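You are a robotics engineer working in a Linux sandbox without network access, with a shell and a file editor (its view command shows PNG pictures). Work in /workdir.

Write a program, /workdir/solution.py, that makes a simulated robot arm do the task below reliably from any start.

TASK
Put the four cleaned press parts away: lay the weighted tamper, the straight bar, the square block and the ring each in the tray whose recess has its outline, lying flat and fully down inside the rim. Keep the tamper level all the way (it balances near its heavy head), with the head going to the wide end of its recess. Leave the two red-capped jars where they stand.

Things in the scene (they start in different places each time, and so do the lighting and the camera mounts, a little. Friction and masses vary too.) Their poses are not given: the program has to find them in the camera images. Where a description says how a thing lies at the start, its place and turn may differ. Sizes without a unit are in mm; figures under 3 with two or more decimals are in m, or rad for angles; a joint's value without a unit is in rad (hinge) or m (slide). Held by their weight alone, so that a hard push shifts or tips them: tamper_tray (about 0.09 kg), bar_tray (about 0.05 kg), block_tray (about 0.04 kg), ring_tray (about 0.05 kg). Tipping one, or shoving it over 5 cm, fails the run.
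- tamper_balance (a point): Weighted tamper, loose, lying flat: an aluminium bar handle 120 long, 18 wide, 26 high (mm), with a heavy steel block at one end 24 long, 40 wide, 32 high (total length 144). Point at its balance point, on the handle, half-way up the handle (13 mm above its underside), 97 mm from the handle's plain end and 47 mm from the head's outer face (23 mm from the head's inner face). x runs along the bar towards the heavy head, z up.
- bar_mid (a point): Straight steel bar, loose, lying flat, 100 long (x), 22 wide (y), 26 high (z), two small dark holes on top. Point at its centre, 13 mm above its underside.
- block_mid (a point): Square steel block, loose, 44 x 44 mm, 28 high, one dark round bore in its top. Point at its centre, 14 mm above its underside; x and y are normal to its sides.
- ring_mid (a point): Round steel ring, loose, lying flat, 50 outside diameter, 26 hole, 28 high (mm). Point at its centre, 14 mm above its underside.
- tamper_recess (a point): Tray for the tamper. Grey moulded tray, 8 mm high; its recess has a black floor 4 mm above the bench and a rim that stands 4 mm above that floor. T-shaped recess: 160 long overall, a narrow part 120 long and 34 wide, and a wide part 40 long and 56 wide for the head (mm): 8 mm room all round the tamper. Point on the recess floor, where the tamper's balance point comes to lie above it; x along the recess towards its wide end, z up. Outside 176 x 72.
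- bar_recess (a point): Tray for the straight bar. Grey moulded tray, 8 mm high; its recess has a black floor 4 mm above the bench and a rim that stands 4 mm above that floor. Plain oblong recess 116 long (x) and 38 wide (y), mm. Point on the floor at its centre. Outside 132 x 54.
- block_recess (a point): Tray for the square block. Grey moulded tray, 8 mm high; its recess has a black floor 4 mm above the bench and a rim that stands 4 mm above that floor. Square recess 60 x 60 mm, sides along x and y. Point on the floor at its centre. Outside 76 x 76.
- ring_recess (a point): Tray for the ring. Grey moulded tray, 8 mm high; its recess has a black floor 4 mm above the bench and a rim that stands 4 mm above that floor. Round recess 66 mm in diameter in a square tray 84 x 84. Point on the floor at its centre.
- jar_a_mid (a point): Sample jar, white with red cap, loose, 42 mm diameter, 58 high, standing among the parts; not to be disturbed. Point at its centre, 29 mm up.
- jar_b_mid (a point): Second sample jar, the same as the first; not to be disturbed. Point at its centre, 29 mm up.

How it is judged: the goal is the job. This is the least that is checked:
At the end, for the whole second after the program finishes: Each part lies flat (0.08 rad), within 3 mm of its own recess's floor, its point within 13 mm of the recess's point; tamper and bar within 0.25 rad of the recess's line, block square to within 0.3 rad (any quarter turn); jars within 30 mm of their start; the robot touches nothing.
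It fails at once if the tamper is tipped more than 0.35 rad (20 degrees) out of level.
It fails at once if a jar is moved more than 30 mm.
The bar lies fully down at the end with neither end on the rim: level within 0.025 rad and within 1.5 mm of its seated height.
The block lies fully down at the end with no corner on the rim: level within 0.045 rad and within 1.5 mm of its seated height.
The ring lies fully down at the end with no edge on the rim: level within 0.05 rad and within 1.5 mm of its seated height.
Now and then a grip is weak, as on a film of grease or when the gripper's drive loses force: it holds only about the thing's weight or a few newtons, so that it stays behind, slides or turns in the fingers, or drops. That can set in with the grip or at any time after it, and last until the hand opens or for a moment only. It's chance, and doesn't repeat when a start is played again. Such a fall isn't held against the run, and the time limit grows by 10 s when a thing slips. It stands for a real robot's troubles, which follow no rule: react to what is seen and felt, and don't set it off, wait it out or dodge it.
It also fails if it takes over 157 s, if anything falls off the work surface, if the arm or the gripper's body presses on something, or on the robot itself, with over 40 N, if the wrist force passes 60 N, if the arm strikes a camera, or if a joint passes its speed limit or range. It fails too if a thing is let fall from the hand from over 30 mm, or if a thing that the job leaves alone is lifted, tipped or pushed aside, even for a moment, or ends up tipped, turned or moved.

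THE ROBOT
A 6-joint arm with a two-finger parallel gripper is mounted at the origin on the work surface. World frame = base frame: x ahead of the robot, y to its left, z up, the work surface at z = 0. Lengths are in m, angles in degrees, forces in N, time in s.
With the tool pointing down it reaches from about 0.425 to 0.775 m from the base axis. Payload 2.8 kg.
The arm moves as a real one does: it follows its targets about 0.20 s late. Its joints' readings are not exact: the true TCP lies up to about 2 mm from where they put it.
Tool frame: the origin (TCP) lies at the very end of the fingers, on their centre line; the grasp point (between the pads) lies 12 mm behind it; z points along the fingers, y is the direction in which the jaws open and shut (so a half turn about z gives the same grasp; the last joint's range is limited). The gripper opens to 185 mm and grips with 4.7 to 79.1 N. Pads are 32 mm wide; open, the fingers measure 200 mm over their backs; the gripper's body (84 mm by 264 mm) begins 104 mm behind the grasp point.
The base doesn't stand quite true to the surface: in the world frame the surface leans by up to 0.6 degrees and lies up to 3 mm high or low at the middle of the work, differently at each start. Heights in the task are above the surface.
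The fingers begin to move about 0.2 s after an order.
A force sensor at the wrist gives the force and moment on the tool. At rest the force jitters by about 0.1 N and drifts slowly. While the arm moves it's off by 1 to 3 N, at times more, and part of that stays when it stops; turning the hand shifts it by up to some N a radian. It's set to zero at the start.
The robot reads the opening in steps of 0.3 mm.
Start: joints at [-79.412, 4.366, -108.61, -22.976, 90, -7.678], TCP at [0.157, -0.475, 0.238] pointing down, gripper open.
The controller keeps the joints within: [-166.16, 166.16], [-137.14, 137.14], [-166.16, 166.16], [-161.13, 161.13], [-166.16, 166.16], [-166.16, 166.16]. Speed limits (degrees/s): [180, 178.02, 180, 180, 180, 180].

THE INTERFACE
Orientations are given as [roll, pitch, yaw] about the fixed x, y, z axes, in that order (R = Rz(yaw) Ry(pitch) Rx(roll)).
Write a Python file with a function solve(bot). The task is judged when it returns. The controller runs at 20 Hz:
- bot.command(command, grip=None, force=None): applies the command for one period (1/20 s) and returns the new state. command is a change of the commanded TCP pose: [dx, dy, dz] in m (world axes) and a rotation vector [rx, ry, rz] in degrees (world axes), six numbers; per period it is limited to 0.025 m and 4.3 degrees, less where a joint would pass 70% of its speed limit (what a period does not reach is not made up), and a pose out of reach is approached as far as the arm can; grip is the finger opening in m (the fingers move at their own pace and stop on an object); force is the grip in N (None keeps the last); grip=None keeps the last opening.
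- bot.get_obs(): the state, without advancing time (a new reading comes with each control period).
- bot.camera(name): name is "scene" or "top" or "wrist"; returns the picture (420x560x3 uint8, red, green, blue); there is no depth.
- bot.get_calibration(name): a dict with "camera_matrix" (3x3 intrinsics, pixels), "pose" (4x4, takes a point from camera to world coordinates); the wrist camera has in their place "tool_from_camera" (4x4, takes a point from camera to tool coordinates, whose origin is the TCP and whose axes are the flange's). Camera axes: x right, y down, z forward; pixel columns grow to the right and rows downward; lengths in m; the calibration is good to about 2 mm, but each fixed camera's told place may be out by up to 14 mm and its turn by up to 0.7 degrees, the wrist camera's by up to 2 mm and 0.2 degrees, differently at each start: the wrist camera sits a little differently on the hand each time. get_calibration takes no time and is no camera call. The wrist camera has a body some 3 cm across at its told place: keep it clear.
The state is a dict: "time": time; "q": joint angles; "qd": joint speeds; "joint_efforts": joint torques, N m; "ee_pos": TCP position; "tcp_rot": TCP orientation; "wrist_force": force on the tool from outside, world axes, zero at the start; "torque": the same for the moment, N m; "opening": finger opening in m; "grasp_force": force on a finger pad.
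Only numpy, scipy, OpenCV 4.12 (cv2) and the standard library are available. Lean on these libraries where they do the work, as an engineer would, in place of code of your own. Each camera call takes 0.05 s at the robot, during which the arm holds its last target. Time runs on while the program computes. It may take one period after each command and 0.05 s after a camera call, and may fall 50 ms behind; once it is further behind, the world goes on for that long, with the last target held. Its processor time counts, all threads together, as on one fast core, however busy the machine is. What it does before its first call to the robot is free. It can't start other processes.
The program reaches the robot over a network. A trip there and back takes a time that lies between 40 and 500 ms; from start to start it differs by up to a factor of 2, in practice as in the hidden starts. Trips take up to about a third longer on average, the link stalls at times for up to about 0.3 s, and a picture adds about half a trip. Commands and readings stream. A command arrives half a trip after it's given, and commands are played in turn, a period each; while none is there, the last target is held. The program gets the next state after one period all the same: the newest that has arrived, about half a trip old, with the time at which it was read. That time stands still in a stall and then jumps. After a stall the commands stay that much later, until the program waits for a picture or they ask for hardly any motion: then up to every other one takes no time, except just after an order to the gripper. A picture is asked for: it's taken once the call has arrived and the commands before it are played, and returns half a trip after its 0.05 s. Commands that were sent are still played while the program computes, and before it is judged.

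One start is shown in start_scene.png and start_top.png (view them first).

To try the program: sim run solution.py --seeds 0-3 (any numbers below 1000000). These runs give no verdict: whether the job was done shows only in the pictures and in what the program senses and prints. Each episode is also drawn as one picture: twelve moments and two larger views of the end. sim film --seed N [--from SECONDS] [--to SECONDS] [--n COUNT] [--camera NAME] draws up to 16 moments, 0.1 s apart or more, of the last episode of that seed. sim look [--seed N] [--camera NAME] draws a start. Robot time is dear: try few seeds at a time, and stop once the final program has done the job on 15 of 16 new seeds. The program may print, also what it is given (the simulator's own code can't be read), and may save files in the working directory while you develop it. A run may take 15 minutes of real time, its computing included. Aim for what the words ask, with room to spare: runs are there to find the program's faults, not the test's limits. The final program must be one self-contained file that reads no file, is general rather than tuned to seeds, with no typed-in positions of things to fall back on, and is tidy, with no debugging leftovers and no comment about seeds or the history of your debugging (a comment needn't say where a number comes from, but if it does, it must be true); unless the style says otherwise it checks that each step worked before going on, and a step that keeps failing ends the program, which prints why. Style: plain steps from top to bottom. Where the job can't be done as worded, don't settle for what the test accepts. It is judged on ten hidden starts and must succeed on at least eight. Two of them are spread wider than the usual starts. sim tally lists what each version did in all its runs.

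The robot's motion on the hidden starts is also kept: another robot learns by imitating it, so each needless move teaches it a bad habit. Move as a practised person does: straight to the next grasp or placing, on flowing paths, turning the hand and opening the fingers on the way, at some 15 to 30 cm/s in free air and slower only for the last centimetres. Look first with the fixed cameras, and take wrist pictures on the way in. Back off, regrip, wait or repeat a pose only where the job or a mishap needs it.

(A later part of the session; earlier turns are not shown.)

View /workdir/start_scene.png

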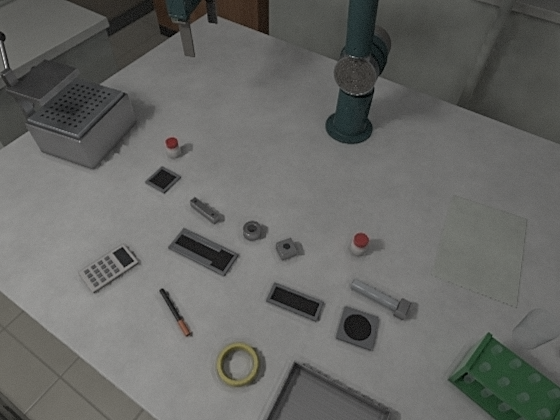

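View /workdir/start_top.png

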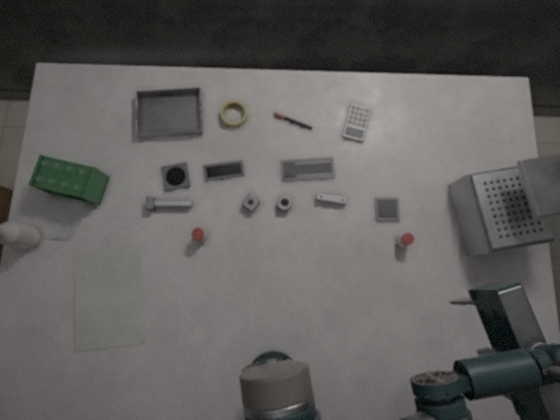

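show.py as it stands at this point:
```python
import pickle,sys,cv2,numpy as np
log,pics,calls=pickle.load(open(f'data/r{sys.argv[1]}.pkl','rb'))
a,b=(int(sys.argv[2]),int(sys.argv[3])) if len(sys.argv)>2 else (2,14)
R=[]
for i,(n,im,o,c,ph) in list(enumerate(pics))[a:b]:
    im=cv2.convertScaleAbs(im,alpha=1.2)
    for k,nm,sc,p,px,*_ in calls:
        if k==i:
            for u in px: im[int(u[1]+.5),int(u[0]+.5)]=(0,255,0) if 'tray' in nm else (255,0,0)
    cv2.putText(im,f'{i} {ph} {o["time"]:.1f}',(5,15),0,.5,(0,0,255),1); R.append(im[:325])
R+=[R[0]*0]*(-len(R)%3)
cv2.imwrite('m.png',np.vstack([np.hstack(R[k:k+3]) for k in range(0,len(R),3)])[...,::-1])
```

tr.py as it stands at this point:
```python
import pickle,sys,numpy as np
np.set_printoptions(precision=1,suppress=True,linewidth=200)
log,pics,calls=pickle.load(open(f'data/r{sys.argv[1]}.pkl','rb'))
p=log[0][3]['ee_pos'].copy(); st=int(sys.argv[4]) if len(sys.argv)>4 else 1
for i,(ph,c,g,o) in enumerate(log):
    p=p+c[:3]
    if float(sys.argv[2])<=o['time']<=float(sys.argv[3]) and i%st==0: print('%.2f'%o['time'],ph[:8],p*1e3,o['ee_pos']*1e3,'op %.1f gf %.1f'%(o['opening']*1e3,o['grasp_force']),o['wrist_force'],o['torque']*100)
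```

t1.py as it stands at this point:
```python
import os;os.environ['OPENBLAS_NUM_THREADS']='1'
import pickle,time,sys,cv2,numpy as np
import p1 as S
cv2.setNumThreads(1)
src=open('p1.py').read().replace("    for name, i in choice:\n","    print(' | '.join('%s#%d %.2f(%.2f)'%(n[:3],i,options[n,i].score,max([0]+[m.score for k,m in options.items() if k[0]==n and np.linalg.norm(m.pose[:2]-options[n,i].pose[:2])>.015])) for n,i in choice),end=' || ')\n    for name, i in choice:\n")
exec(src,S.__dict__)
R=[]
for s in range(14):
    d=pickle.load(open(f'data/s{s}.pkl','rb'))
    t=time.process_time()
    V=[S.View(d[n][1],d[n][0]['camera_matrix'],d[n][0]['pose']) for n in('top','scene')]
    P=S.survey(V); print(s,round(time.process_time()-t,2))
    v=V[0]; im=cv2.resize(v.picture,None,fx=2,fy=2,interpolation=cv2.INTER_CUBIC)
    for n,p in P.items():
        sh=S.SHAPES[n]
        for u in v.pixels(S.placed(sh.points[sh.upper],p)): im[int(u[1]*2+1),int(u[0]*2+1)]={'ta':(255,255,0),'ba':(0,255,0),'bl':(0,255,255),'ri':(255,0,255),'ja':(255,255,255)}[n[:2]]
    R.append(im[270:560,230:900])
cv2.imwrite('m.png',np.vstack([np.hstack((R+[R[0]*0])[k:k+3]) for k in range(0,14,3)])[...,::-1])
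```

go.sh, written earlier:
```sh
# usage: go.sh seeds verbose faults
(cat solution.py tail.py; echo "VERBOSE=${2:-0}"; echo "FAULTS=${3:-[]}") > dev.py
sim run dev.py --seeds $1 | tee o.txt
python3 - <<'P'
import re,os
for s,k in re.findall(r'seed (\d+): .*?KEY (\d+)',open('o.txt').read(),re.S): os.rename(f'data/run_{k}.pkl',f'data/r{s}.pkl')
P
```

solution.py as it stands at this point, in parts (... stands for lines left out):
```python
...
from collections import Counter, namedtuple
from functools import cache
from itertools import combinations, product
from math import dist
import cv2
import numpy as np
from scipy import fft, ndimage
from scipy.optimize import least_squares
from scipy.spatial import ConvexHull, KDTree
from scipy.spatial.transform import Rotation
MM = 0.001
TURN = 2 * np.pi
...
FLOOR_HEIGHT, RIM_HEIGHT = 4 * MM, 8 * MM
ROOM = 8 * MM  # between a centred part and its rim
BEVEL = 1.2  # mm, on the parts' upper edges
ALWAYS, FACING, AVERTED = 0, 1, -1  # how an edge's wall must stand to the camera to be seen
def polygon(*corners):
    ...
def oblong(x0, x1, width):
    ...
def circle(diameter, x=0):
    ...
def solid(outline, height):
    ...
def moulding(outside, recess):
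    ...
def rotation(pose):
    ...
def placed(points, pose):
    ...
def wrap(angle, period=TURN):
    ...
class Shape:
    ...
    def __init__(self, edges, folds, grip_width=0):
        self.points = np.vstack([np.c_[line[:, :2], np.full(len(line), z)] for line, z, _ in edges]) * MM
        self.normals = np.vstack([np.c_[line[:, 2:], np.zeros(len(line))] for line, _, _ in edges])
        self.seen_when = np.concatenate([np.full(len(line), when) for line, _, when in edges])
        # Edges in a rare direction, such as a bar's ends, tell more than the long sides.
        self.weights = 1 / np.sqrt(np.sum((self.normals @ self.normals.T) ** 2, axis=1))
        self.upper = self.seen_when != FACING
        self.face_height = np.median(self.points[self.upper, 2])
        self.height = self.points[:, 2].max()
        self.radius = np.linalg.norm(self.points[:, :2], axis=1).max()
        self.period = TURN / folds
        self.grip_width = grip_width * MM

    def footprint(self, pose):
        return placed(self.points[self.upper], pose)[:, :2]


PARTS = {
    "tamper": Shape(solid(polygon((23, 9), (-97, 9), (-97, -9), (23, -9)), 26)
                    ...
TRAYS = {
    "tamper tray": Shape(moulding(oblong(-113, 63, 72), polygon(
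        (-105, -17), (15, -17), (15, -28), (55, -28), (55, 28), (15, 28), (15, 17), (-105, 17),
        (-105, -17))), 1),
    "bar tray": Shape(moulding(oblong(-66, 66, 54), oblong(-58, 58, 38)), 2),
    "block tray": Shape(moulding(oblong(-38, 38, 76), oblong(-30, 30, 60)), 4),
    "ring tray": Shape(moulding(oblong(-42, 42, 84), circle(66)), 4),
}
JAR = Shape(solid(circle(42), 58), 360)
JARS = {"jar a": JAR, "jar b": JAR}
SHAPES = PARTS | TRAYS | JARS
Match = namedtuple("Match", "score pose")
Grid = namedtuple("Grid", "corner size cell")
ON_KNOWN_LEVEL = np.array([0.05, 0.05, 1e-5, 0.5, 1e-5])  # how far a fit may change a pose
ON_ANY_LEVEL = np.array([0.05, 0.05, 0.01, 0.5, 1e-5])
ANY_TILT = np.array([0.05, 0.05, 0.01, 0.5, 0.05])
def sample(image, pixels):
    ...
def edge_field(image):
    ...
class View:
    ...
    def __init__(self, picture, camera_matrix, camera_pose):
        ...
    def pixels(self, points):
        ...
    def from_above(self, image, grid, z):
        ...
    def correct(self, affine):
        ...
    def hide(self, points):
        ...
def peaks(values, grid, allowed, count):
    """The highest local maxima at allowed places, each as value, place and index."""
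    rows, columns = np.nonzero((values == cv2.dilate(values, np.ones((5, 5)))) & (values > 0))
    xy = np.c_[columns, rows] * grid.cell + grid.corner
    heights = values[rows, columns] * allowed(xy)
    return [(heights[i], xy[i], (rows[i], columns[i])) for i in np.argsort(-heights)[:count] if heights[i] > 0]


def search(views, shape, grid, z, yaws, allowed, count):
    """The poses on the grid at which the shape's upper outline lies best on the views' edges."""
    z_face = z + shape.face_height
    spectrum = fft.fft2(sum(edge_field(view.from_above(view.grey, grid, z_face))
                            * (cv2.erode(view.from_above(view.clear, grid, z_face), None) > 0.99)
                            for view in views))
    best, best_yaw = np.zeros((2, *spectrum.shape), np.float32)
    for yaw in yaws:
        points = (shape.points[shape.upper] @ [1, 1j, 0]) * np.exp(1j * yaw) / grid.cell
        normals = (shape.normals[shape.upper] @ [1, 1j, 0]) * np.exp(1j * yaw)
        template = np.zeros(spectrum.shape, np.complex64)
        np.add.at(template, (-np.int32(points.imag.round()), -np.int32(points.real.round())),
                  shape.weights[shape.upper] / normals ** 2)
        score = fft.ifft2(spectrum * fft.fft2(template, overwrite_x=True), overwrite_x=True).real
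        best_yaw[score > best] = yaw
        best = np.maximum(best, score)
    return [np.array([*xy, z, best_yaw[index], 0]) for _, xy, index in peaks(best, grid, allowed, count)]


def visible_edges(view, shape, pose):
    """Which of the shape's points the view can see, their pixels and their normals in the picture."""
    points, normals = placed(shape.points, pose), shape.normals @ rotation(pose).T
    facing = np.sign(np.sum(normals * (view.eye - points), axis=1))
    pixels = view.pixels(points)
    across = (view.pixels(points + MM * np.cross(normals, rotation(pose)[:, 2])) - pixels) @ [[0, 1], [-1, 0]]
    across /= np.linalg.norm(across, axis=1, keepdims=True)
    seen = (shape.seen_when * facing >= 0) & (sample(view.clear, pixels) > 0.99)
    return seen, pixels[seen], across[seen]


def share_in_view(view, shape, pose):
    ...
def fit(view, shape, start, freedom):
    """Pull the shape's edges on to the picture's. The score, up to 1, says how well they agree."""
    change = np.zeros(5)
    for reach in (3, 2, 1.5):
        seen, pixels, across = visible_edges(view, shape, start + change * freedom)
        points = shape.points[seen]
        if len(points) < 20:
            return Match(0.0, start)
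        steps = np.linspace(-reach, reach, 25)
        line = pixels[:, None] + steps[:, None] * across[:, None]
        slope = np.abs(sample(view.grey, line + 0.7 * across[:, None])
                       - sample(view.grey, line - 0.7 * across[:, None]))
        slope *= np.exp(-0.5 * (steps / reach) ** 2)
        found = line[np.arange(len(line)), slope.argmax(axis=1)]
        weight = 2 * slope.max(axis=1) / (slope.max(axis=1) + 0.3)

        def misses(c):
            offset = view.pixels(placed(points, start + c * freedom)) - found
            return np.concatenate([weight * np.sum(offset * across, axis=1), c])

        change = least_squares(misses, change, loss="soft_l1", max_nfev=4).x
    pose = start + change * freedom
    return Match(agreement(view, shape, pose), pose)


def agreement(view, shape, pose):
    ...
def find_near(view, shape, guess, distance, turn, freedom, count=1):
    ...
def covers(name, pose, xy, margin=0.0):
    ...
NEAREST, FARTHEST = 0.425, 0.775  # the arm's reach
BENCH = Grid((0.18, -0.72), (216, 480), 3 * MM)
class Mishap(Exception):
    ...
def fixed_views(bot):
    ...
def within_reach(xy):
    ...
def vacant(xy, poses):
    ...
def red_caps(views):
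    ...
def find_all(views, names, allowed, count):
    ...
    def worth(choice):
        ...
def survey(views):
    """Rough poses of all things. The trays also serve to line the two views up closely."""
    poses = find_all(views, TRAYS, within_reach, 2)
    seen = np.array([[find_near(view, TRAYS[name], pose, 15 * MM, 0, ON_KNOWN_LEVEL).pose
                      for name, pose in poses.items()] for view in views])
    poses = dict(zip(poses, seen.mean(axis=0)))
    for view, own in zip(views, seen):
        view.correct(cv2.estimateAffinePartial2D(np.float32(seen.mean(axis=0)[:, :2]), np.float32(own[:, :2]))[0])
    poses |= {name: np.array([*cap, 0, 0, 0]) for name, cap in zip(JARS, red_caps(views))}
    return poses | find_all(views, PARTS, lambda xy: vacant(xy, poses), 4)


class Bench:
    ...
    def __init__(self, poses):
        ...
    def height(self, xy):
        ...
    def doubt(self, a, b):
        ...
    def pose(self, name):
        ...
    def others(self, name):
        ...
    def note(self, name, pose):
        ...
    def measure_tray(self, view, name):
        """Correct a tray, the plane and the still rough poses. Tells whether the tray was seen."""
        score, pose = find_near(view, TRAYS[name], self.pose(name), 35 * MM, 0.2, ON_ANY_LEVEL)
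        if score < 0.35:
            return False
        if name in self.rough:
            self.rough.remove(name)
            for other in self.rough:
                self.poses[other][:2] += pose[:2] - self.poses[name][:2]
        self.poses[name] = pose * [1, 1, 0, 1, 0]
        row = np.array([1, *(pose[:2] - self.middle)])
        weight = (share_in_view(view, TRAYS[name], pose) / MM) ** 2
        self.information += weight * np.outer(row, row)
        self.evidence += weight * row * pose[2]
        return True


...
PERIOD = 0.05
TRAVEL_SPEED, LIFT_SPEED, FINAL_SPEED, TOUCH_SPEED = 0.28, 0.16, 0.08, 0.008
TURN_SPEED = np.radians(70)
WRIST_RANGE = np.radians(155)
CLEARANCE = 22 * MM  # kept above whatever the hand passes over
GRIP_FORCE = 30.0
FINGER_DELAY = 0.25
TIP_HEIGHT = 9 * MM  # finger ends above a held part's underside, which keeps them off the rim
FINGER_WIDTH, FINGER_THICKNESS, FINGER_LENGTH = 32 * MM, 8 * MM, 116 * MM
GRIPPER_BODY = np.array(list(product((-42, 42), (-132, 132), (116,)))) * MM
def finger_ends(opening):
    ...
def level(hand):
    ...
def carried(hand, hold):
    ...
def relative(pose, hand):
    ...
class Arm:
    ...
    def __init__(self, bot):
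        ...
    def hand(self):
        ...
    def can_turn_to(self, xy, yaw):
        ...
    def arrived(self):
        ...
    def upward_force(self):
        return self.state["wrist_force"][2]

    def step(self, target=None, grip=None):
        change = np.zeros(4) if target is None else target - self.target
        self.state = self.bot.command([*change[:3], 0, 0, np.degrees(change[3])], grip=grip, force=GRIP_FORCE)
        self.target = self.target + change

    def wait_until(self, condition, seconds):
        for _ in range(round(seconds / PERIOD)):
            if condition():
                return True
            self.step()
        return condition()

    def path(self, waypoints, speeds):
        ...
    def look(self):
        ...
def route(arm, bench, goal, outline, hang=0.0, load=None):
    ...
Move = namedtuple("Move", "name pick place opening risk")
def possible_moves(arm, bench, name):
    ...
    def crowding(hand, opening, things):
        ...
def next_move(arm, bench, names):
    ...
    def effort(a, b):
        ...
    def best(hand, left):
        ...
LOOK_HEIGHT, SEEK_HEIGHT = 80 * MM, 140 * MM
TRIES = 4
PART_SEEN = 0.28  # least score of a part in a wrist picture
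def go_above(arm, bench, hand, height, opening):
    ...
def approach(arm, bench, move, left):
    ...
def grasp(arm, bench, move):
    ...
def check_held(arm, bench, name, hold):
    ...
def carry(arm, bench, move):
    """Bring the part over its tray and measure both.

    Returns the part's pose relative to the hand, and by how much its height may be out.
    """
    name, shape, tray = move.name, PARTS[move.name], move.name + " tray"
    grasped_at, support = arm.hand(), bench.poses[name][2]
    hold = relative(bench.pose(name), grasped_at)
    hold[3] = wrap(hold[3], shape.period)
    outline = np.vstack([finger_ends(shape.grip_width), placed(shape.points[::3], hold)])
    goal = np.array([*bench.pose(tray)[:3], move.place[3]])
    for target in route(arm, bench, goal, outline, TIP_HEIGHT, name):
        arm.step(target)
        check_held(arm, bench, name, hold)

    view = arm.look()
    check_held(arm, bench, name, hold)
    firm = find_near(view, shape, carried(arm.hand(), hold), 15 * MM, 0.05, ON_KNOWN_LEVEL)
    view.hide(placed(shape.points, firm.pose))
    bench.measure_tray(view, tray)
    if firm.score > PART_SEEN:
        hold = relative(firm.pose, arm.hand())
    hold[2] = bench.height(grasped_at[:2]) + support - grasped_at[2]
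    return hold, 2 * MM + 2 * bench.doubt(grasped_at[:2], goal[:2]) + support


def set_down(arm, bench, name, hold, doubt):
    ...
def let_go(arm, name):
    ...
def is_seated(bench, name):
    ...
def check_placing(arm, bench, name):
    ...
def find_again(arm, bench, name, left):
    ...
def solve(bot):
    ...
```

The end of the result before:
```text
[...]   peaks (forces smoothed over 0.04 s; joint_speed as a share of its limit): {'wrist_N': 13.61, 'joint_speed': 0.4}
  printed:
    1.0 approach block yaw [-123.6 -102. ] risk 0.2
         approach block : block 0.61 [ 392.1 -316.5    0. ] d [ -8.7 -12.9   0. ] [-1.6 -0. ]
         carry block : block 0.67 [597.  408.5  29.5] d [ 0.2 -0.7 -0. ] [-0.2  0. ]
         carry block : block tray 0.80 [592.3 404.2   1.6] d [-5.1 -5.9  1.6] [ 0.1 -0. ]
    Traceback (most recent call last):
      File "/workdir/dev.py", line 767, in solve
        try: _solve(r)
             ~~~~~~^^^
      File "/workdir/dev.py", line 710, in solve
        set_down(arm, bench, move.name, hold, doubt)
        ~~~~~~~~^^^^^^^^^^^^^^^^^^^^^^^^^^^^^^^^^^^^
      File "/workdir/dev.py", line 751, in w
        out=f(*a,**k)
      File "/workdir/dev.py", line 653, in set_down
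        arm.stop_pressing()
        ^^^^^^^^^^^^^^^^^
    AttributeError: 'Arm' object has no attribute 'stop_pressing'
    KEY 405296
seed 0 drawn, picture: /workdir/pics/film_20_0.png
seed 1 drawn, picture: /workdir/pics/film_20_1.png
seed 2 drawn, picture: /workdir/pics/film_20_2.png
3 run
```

```bash
cd /workdir; python3 - <<'E'
s=open('solution.py').read()
s=s.replace('''    def wait_until''','''    def stop_pressing(self):
        """Take back the part of a descent that the hand has not made."""
        self.step(np.array([*self.target[:2], min(self.hand()[2] - 0.5 * MM, self.target[2] + 24 * MM), self.target[3]]))

    def wait_until''')
open('solution.py','w').write(s)
E
python3 show.py 0; python3 -c "
import cv2;cv2.imwrite('m.png',cv2.resize(cv2.imread('m.png')[:,:1120],None,fx=1.7,fy=1.7))"; python3 tr.py 0 2.5 7.5 2
```

View /workdir/m.png

```text
2.58 approach [ 421.7 -485.8  111.3] [ 323.9 -482.7  159.8] op 46.5 gf 0.0 [ 0.3 -0.3  0.3] [-0.6 -2.8  0.4]
2.65 approach [ 446.7 -486.9   99.3] [ 342.8 -483.5  150.8] op 46.2 gf 0.0 [ 1.2 -0.3  0.1] [ 0.1 -2.4 -0.4]
2.77 approach [ 468.3 -487.8   89. ] [ 374.3 -484.8  135.7] op 45.9 gf 0.0 [ 1.7  0.2 -1.2] [-0.6 -3.   0.5]
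2.86 approach [ 481.5 -488.3   82.7] [ 395.4 -485.7  125.7] op 45.9 gf 0.0 [ 1.1 -0.7  0.2] [-0.7 -3.6  0.1]
2.98 approach [ 485.8 -488.5   80.6] [ 424.7 -487.   111.7] op 45.9 gf 0.0 [ 1.7 -0.6 -0.2] [ 0.6 -6.5 -0.4]
3.07 approach [ 486.1 -488.5   80.5] [ 446.8 -488.3  101.6] op 45.9 gf 0.0 [ 1.9  0.  -0.2] [ -2.4 -11.1   0.3]
3.17 approach [ 486.1 -488.5   80.5] [ 467.7 -489.6   92.3] op 45.9 gf 0.0 [ 2.4 -0.7 -1.1] [ -1.6 -15.1  -1.2]
3.27 approach [ 486.1 -488.5   80.5] [ 478.8 -489.5   86.4] op 45.9 gf 0.0 [ 2.7 -0.5 -0.3] [ -0.9 -13.1  -0.3]
3.35 approach [ 486.1 -488.5   80.5] [ 482.6 -489.3   84.1] op 45.9 gf 0.0 [ 2.  -0.9 -0.3] [ -0.9 -10.5  -0.2]
3.79 grasp ba [ 486.1 -488.5   80.3] [ 485.9 -489.    81.3] op 45.9 gf 0.0 [ 1.6 -0.6 -0.1] [-1.8 -4.8  0.9]
3.88 grasp ba [ 486.5 -488.4   77.9] [ 486.  -488.8   81.1] op 45.9 gf 0.0 [ 1.6 -0.6 -0.1] [-1.2 -4.9  0.9]
4.00 grasp ba [ 487.7 -487.9   70. ] [ 486.1 -488.7   80.9] op 45.9 gf 0.0 [ 1.3 -0.4 -0.1] [-1.1 -5.2 -0.3]
4.09 grasp ba [ 489.5 -487.1   57.7] [ 486.1 -488.6   80.7] op 45.9 gf 0.0 [ 1.5 -0.5  0.2] [-1.6 -4.8  0.8]
4.20 grasp ba [ 490.9 -486.6   45.5] [ 486.1 -488.1   78.5] op 45.9 gf 0.0 [ 1.4 -0.4 -0. ] [ 1.5 -0.5  0.8]
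4.27 grasp ba [ 491.4 -486.4   35.9] [ 487.3 -488.8   76.3] op 45.9 gf 0.0 [ 1.6 -0.8  0.7] [-1.4 -4.2 -0.1]
4.40 grasp ba [ 491.5 -486.4   27.7] [ 490.3 -489.5   65.9] op 45.9 gf 0.0 [ 1.3 -0.5  0.8] [-3.5 -7.2  0.4]
4.50 grasp ba [ 491.5 -486.4   19.9] [ 490.7 -487.7   52.8] op 45.9 gf 0.0 [ 1.7 -0.4 -0.7] [-1.1 -5.5  0.4]
4.58 grasp ba [ 491.5 -486.4   13.7] [ 490.9 -486.7   43. ] op 45.9 gf 0.0 [ 1.8 -0.4 -0.6] [-0.6 -4.8 -0.7]
4.68 grasp ba [ 491.5 -486.4   10.4] [ 491.3 -486.5   33.9] op 45.9 gf 0.0 [ 1.3 -1.3  0.2] [-1.1 -5.9  1.2]
4.79 grasp ba [ 491.5 -486.4    9.5] [ 491.5 -486.6   25.4] op 45.9 gf 0.0 [ 1.4 -0.6 -0.3] [-1.1 -5.7  0.4]
4.89 grasp ba [ 491.5 -486.4    9.5] [ 491.4 -486.5   18.5] op 45.9 gf 0.0 [ 1.7 -0.5 -0.2] [-2.4 -6.3  1. ]
5.00 grasp ba [ 491.5 -486.4    9.5] [ 491.3 -486.4   13.2] op 45.9 gf 0.0 [ 1.7 -0.6 -0.4] [-1.8 -4.3  0.3]
5.09 grasp ba [ 491.5 -486.4    9.5] [ 491.3 -486.4   11.2] op 45.2 gf 0.0 [ 1.5 -0.4 -0.4] [-2.1 -4.9 -0. ]
5.20 grasp ba [ 491.5 -486.4    9.5] [ 491.5 -486.6   10.5] op 30.0 gf 0.0 [ 1.4 -0.7 -0.1] [-0.2 -5.9  0.1]
5.29 carry ba [ 491.5 -486.4    9.6] [ 491.6 -486.7   10.4] op 21.8 gf 30.0 [0.8 0.1 1.4] [14.4 11.2 -0.9]
5.38 carry ba [ 491.5 -486.4   12.1] [ 491.7 -486.7   10.4] op 21.8 gf 30.0 [0.9 0.3 1.9] [20.3 15.  -0.2]
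5.50 carry ba [ 491.7 -485.8   19.7] [ 491.7 -486.7   10.4] op 21.8 gf 30.0 [0.7 0.4 3. ] [25.8 16.8 -0.3]
5.58 carry ba [ 493.2 -480.7   30.2] [ 491.8 -486.8   10.4] op 21.8 gf 30.0 [0.8 0.4 3.2] [27.4 16.6 -0.2]
5.70 carry ba [ 497.7 -466.    37.3] [ 491.7 -486.8   10.4] op 21.8 gf 30.0 [ 1.7 -0.7  1.2] [-2.7 -8.2  0.6]
5.79 carry ba [ 504.9 -442.7   39.3] [ 490.5 -485.    11.3] op 21.8 gf 30.0 [ 1.5 -1.  -5.7] [-1.  -2.3  0.3]
5.89 carry ba [ 513.1 -416.1   39.5] [ 491.2 -482.3   19.2] op 21.8 gf 30.0 [ 1.  -2.2 -4.6] [-14.    1.8   0.2]
6.00 carry ba [ 521.3 -389.4   39.5] [ 495.5 -474.2   31.2] op 21.8 gf 30.0 [ 2.1 -2.3 -2.4] [-29.6  -3.9  -0.7]
6.08 carry ba [ 529.5 -362.6   39.5] [ 499.4 -459.6   35.8] op 21.8 gf 30.0 [ 1.  -0.9 -4.2] [-12.2   2.6   0.3]
6.19 carry ba [ 537.7 -335.8   39.5] [ 506.7 -435.    37.9] op 21.8 gf 30.0 [ 1.1 -1.6 -3.8] [-8.2 -3.6  0.1]
6.30 carry ba [ 546.  -309.1   39.5] [ 515.2 -407.3   38.5] op 21.8 gf 30.0 [ 0.5 -1.6 -4.1] [-3.4 -4.9 -0.9]
6.40 carry ba [ 554.2 -282.3   39.5] [ 523.2 -380.9   38.6] op 21.8 gf 30.0 [ 1.1 -0.4 -4.8] [-1.2 -5.5 -0.8]
6.49 carry ba [ 562.1 -256.5   39.5] [ 530.6 -356.5   38.7] op 21.8 gf 30.0 [ 0.4 -0.4 -5.2] [-0.6 -6.1 -0.5]
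6.60 carry ba [ 568.3 -236.5   39.5] [ 539.4 -327.6   38.7] op 21.8 gf 30.0 [ 0.8 -0.9 -4.6] [-0.9 -6.   0.3]
6.69 carry ba [ 571.4 -226.3   39.5] [ 546.8 -303.1   38.7] op 21.8 gf 30.0 [ 2.8 -0.3 -3.7] [ 0.6 -6.  -0.2]
6.75 carry ba [ 572.2 -223.8   39.5] [ 551.5 -287.7   38.7] op 21.8 gf 30.0 [ 1.5 -0.4 -4.1] [ 2.9 -6.8 -0.7]
6.90 carry ba [ 572.2 -223.7   39.5] [ 562.2 -251.9   38.7] op 21.8 gf 30.0 [ 1.2  0.9 -3.1] [ 16.7 -11.7  -1. ]
6.99 carry ba [ 572.2 -223.7   39.5] [ 566.8 -236.9   38.9] op 21.8 gf 30.0 [ 1.8  1.3 -4. ] [24.3 -9.9 -0.2]
7.08 carry ba [ 572.2 -223.7   39.5] [ 569.8 -228.9   39.2] op 21.8 gf 30.0 [ 1.7  0.9 -4.1] [ 15.7 -10.    0.1]
```

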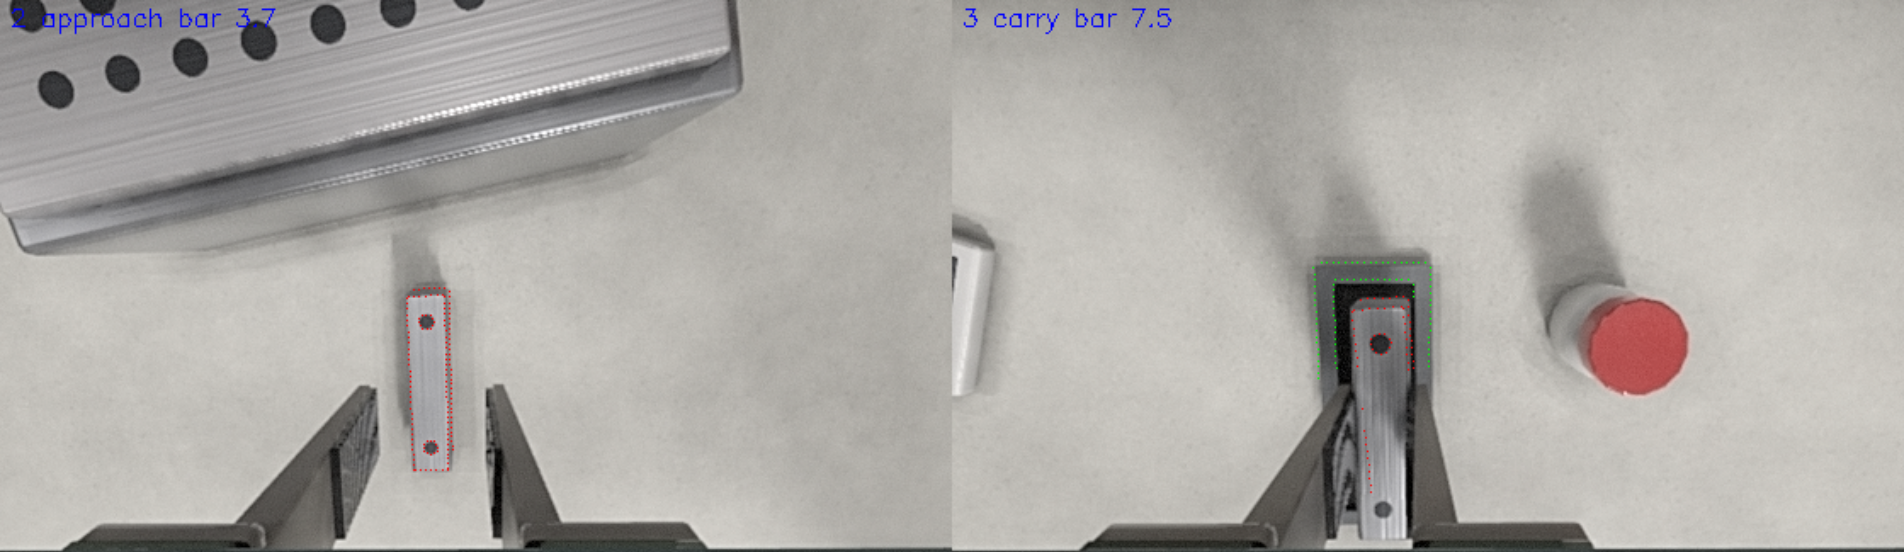

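```bash
cd /workdir; cat > ed.py <<'E'
s=open('solution.py').read()
def rep(a,b):
    global s
    assert s.count(a)==1,(s.count(a),a)
    s=s.replace(a,b)
def between(a,b,new):
    global s
    i=s.index(a); j=s.index(b,i) if b else len(s)
    s=s[:i]+new+s[j:]
def save(): open('solution.py','w').write(s)
E
python3 - <<'E'
from ed import *
between('def search','def visible_edges','''def search(views, shape, grid, z, yaws, allowed, count, eye=(0, 0, 100)):
    """The poses on the grid at which the shape, seen from `eye` relative to it, lies best on the edges."""
    z_face = z + shape.face_height
    spectrum = fft.fft2(sum(edge_field(view.from_above(view.grey, grid, z_face))
                            * (cv2.erode(view.from_above(view.clear, grid, z_face), None) > 0.99)
                            for view in views))
    best, best_yaw = np.zeros((2, *spectrum.shape), np.float32)
    for yaw in yaws:
        points, normals, seen = shape.edges(np.array([0, 0, 0, yaw, 0]), eye)
        rays = points - eye
        on_face = eye + rays * (shape.face_height - eye[2]) / rays[:, 2:]
        columns, rows = np.int32(np.round(on_face[:, :2] / grid.cell)).T
        template = np.zeros(spectrum.shape, np.complex64)
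        np.add.at(template, (-rows, -columns), seen * shape.weights / (normals @ [1, 1j, 0]) ** 2)
        score = fft.ifft2(spectrum * fft.fft2(template)).real
        best_yaw[score > best] = yaw
        best = np.maximum(best, score)
    return [np.array([*xy, z, best_yaw[index], 0]) for _, xy, index in peaks(best, grid, allowed, count)]


''')
rep('''    points, normals = placed(shape.points, pose), shape.normals @ rotation(pose).T
    facing = np.sign(np.sum(normals * (view.eye - points), axis=1))
''','''    points, normals, seen = shape.edges(pose, view.eye)
''')
rep("    seen = (shape.seen_when * facing >= 0) & (sample(view.clear, pixels) > 0.99)","    seen &= sample(view.clear, pixels) > 0.99")
rep('''    def footprint''','''    def edges(self, pose, eye):
        """Points and normals at a pose, and which of them show from the eye."""
        points, normals = placed(self.points, pose), self.normals @ rotation(pose).T
        return points, normals, self.seen_when * np.sum(normals * (eye - points), axis=1) >= 0

    def footprint''')
rep('''** 2, axis=1))
        self.upper''','''** 2, axis=1))
        if grip_width:  # a part's foot is often lost in its shadow
            self.weights[self.seen_when == FACING] /= 2
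        self.upper''')
rep("for reach in (3, 2, 1.5)","for reach in (3, 2, 1.5, 1.5)")
rep('''        found = line[np.arange(len(line)), slope.argmax(axis=1)]
        weight = 2 * slope.max(axis=1) / (slope.max(axis=1) + 0.3)
''','''        step, strength = steps[slope.argmax(axis=1)], slope.max(axis=1)
        found = pixels + step[:, None] * across
        weight = 2 * strength / (strength + 0.3) / (1 + (step / reach) ** 2)
''')
rep('loss="soft_l1", max_nfev=4','method="lm", ftol=0.01')
rep("    hold[3] = wrap(hold[3], shape.period)\n","    hold[3] = np.pi * round(hold[3] / np.pi) if shape.period > np.pi else 0  # the jaws square it up\n")
rep("15 * MM, 0.05, ON_KNOWN_LEVEL)","15 * MM, 0, ON_KNOWN_LEVEL)")
rep("35 * MM, 0.2, ON_ANY_LEVEL)","35 * MM, 0.2, ON_ANY_LEVEL, 2)")
save()
E
sed -i 's/p1/solution/g' t1.py t2.py; python3 t1.py | cut -d'|' -f6-; python3 t2.py; bash go.sh 0-2 1
```

```text
 tam#1 0.28(0.39) | bar#3 0.24(0.26) | blo#1 0.27(0.26) | rin#0 0.48(0.27) || 0 0.71
 tam#0 0.48(0.35) | bar#0 0.35(0.33) | blo#0 0.34(0.23) | rin#1 0.38(0.35) || 1 0.84
 tam#2 0.36(0.34) | bar#0 0.50(0.33) | blo#1 0.35(0.32) | rin#0 0.57(0.36) || 2 0.64
 tam#0 0.47(0.31) | bar#0 0.47(0.33) | blo#0 0.57(0.36) | rin#0 0.53(0.44) || 3 0.65
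 tam#0 0.39(0.28) | bar#0 0.46(0.33) | blo#0 0.51(0.29) | rin#0 0.58(0.45) || 4 0.64
 tam#0 0.42(0.31) | bar#0 0.47(0.28) | blo#0 0.46(0.30) | rin#0 0.53(0.35) || 5 0.73
 tam#0 0.38(0.36) | bar#0 0.41(0.29) | blo#0 0.52(0.33) | rin#0 0.59(0.43) || 6 0.64
 tam#0 0.43(0.36) | bar#0 0.50(0.36) | blo#0 0.51(0.29) | rin#0 0.43(0.42) || 7 0.65
 tam#0 0.48(0.35) | bar#0 0.37(0.34) | blo#0 0.53(0.32) | rin#0 0.55(0.46) || 8 0.64
 tam#0 0.33(0.29) | bar#0 0.33(0.28) | blo#0 0.36(0.34) | rin#0 0.56(0.34) || 9 0.67
 tam#0 0.41(0.25) | bar#0 0.41(0.26) | blo#0 0.56(0.29) | rin#1 0.47(0.47) || 10 0.65
 tam#0 0.49(0.33) | bar#0 0.35(0.32) | blo#0 0.51(0.33) | rin#0 0.58(0.48) || 11 0.66
 tam#0 0.37(0.31) | bar#0 0.50(0.32) | blo#0 0.52(0.29) | rin#0 0.47(0.43) || 12 0.73
 tam#0 0.34(0.26) | bar#1 0.33(0.27) | blo#0 0.55(0.28) | rin#1 0.45(0.47) || 13 0.67
-- [ 495. -230.  120.]
ring 0.45 [ 484.9 -238.5    3.1] [4.3] [ -4.7 -10.2] 0.018
tamper tray 0.74 [ 628.8 -261.     2.8] [96.6] [-4.8 -9. ] 0.022
-- [ 650. -270.  100.]
ring 0.59 [ 483.7 -238.2   -1. ] [4.5] [-5.9 -9.9] 0.01
tamper tray 0.63 [ 629.  -261.5    2.6] [96.5] [-4.6 -9.5] 0.021
-- [470. 100. 100.]
tamper 0.61 [454.  109.1  -0.5] [102.6] [-6.2 -8.4] 0.016
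ring tray 0.75 [621.4  91.4   1. ] [10.] [-0.6 -7.8] 0.013
-- [468. 245.  90.]
tamper 0.49 [456.  109.3   4.9] [104.] [-4.1 -8.2] 0.017
block 0.7 [452.6 239.9  -5.4] [56.8] [ 0.  -2.4] 0.01
block tray 0.63 [610.4 288.4   0.9] [75.4] [-9.7 -4.3] 0.013
-- [483. 410.  90.]
bar 0.71 [468.9 408.1  -4.5] [113.6] [ 1.6 -4.6] 0.011
block 0.5 [453.5 239.4   2.5] [56.6] [ 0.9 -2.9] 0.009
block tray 0.62 [610.1 288.2   4.2] [74.9] [-10.   -4.5] 0.012
ring 0.42628440902464954 [ 484.8 -238.6    2.5   77.8    0. ]
tamper 0.605355872571023 [ 454.2  108.     2.5 1790.8    0. ]
tamper 0.48896204997559534 [ 455.6  109.     2.5 1808.7    0. ]
block 0.6638331452721581 [453.8 238.1   2.5 992.9  -0. ]
bar 0.663157576522315 [ 469.5  406.6    2.5 1984.1    0. ]
block 0.5024428081618887 [453.5 239.4   2.5 988.6   0. ]
seed 0: ran (38.18 s, 0.87 s of it while the program computed)
  peaks (forces smoothed over 0.04 s; joint_speed as a share of its limit): {'wrist_N': 20.57, 'joint_speed': 0.31}
  printed:
    1.2 approach bar yaw [-90.6 -85. ] risk 1.2
         approach bar : bar 0.64 [ 491.4 -486.1   -0. ] d [ 5.4  2.3 -0. ] [ 0.9 -0. ]
         carry bar : bar 0.72 [ 571.6 -224.    29.1] d [ 0.2 -0.2  0. ] [-0.5 -0. ]
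         carry bar : bar tray 0.72 [ 576.8 -220.2    2.1] d [4.8 3.2 2.1] [ 0. -0.]
       touch err 1.7 doubt 5.1 hold [-0.5 -0.1 -8.8] [-0.5 -0. ]
         check_placing bar : bar 0.75 [ 577.9 -221.3    5.4] d [ 1.  -1.1  0. ] [-0.2  0. ]
    9.4 approach block yaw [ -74.  -107.5] risk 0.2
         approach block : tamper tray 0.76 [659.4  30.7   6.3] d [-3.1  1.1  5.1] [ 0.3 -0. ]
         approach block : block 0.66 [481.7  45.3   4.8] d [ 1.1 -2.7 -0. ] [-1.9  0. ]
         carry block : block 0.67 [633.1 333.3  35.4] d [-0.  -0.3 -0. ] [0.3 0. ]
         carry block : block tray 0.73 [633.7 331.5   5.8] d [ 0.2 -3.  -0.5] [ 0.8 -0. ]
       touch err 0.1 doubt 4.9 hold [  0.2  -0.4 -10.6] [0.3 0. ]
         check_placing block : block 0.68 [633.9 330.5  10. ] d [ 0.2 -1.   0. ] [ 0.5 -0. ]
    18.0 approach ring yaw [-107. -107.] risk 0.1
         approach ring : ring tray 0.71 [650.2 175.2   7.1] d [0.4 2.1 1.5] [ 0.6 -0. ]
         approach ring : ring 0.41 [509.7 320.9   6.5] d [ 0.3 -2.9  0. ] [ 0. -0.]
         carry ring : ring 0.52 [649.  175.1  36.1] d [-0.6 -0.6 -0. ] [0.9 0. ]
         carry ring : ring tray 0.72 [650.5 174.3   4.8] d [ 0.3 -1.  -1.6] [-0.3  0. ]
       touch err -0.8 doubt 4.1 hold [  0.7  -0.6 -10.6] [0.9 0. ]
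         check_placing ring : ring 0.63 [651.6 173.2  10.3] d [ 1.1 -1.1 -0. ] [ 1.4 -0. ]
    26.3 approach tamper yaw [-102.5 -101.1] risk 0.1
         approach tamper : tamper 0.50 [428.7 320.2   6. ] d [ 0.7 -5.4  0. ] [ 1.3 -0. ]
         carry tamper : tamper 0.69 [658.   28.   35.5] d [-0.8 -3.3  0. ] [-0.2  0. ]
         carry tamper : tamper tray 0.65 [660.4  25.4   3.5] d [ 0.9 -5.3 -2.2] [ 0.1 -0. ]
       touch err -1.2 doubt 5.6 hold [  3.2  -0.5 -10.4] [179.8   0. ]
         check_placing tamper : tamper 0.65 [661.9  26.5   9.4] d [1.6 1.1 0. ] [0.7 0. ]
    KEY 669284
seed 1: ran (40.38 s, 0.61 s of it while the program computed)
  peaks (forces smoothed over 0.04 s; joint_speed as a share of its limit): {'wrist_N': 21.66, 'joint_speed': 0.33}
  printed:
    1.1 approach bar yaw [-59.6 -92. ] risk 1.0
         approach bar : bar 0.57 [ 560.  -384.4    0. ] d [  1.4 -15.    0. ] [ 0.3 -0. ]
         carry bar : bar 0.63 [530.2  36.5  29.1] d [1.1 0.3 0. ] [1.3 0. ]
         carry bar : bar tray 0.75 [531.2  25.7   0.5] d [  2.3 -10.5   0.5] [0. 0.]
       touch err 0.3 doubt 7.1 hold [ -1.5   1.2 -10.5] [1.3 0. ]
         check_placing bar : bar 0.66 [531.9  25.3   4.4] d [ 0.8 -0.4  0. ] [-0.9 -0. ]
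    11.0 approach block yaw [-55.6 -88.4] risk 0.0
         approach block : ring tray 0.72 [564.4 170.4   3.5] d [-1.6  1.9  3.1] [ 0.1 -0. ]
         approach block : block 0.57 [434.1  64.2   2.4] d [-0.5 -0.9 -0. ] [-2.1 -0. ]
         carry block : block 0.61 [689.  -10.7  31.5] d [ 1.6 -0.7 -0. ] [0.1 0. ]
         carry block : block tray 0.77 [690.9 -14.2  -0.6] d [ 3.1 -3.8 -2.8] [-0.2 -0. ]
       touch err -1.6 doubt 4.9 hold [  0.1   1.3 -10.8] [0.1 0. ]
         check_placing block : block 0.66 [691.2 -16.2   5.4] d [ 0.3 -2.  -0. ] [-0.  0.]
    19.4 approach ring yaw [-88.8 -88.8] risk 0.0
         approach ring : ring 0.45 [ 520.3 -200.4    0.7] d [-2.5 -2.6  0. ] [-0. -0.]
         carry ring : ring 0.57 [565.6 170.4  32.1] d [1.5 0.4 0. ] [-0.  0.]
         carry ring : ring tray 0.72 [566.1 169.6   1.2] d [ 1.7 -0.8 -1.4] [1.2 0. ]
       touch err -2.5 doubt 5.9 hold [ -0.8   1.3 -10.5] [-0.  0.]
         check_placing ring : ring 0.61 [567.2 168.    6.4] d [ 1.2 -1.6 -0. ] [-0.7  0. ]
    28.9 approach tamper yaw [-97.6 -79.7] risk 0.0
         approach tamper : tamper 0.61 [562.1 371.    3.4] d [-0.5  4.   0. ] [-0. -0.]
         carry tamper : tamper 0.65 [ 644.4 -164.9   30.4] d [ 2.5 -4.2  0. ] [-0.1  0. ]
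         carry tamper : tamper tray 0.64 [ 641.2 -164.6   -0.2] d [-1.  -3.3 -0.9] [0. 0.]
       touch err 3.0 doubt 6.3 hold [  4.1   1.4 -10.2] [179.9  -0. ]
         check_placing tamper : tamper 0.65 [ 641.4 -160.9    4.2] d [0.2 3.7 0. ] [0.8 0. ]
    KEY 871861
seed 2: ran (38.43 s, 0.72 s of it while the program computed)
  peaks (forces smoothed over 0.04 s; joint_speed as a share of its limit): {'wrist_N': 17.17, 'joint_speed': 0.4}
  printed:
    1.2 approach block yaw [-123.3 -101.9] risk 0.2
         approach block : block 0.62 [ 392.  -316.4    0. ] d [ -8.9 -12.7   0. ] [-1.7 -0. ]
         carry block : block 0.70 [597.1 408.3  29.5] d [ 0.2 -0.7 -0. ] [ 0.1 -0. ]
         carry block : block tray 0.73 [592.2 404.    1.8] d [-5.2 -6.1  1.8] [ 0. -0.]
       touch err 4.1 doubt 9.7 hold [  0.4  -0.5 -10.1] [ 0.1 -0. ]
         check_placing block : block 0.74 [593.6 405.    5.4] d [ 1.3  1.  -0. ] [-0.1  0. ]
    11.4 approach bar yaw [ -58.5 -100.1] risk 0.0
         approach bar : bar 0.54 [352.9 345.3   1.2] d [-2.1 -0.9  0. ] [ 0.8 -0. ]
         carry bar : bar 0.63 [601.8 192.8  30.3] d [-1.  -0.8  0. ] [-0.2  0. ]
         carry bar : bar tray 0.78 [603.8 191.4  -0.1] d [ 0.2 -1.5 -1.2] [-0.3  0. ]
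       touch err -0.5 doubt 5.4 hold [  0.5  -0.9 -10.9] [-0.2  0. ]
         check_placing bar : bar 0.78 [605.3 191.    4.6] d [ 1.5 -0.4 -0. ] [0.3 0. ]
    19.9 approach ring yaw [-85.2 -85.2] risk 0.0
         approach ring : ring 0.46 [541.3  70.1   0.4] d [-2.6 -1.2 -0. ] [-0. -0.]
         carry ring : ring 0.50 [ 560.7 -359.    29.4] d [-0.1  0.1  0. ] [0. 0.]
         carry ring : ring tray 0.76 [ 557.4 -364.8   -2.2] d [-3.5 -4.9 -1.9] [0.1 0. ]
       touch err -1.6 doubt 4.7 hold [ -0.6  -0.4 -11.1] [0. 0.]
         check_placing ring : ring 0.64 [ 558.2 -366.8    2.3] d [ 0.9 -2.  -0. ] [-1.1 -0. ]
    28.5 approach tamper yaw [-85.2 -99.3] risk 0.0
         approach tamper : tamper tray 0.78 [606.9 -93.4   1.1] d [0.9 4.3 1.8] [-0.2  0. ]
         approach tamper : tamper 0.59 [ 500.  -118.8    0. ] d [-0.9  1.  -0. ] [0. 0.]
         carry tamper : tamper 0.59 [605.4 -96.7  29.5] d [-0.7 -3.2  0. ] [-0.5  0. ]
         carry tamper : tamper tray 0.63 [607.2 -99.8  -1.7] d [ 0.3 -6.4 -1.9] [ 0.2 -0. ]
       touch err 0.1 doubt 3.3 hold [  2.7  -0.4 -10.8] [179.5   0. ]
         check_placing tamper : tamper 0.72 [609.  -98.1   3.8] d [1.9 1.7 0. ] [0.8 0. ]
    KEY 405296
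seed 0 drawn, picture: /workdir/pics/film_23_0.png
seed 1 drawn, picture: /workdir/pics/film_23_1.png
seed 2 drawn, picture: /workdir/pics/film_23_2.png
3 run
```

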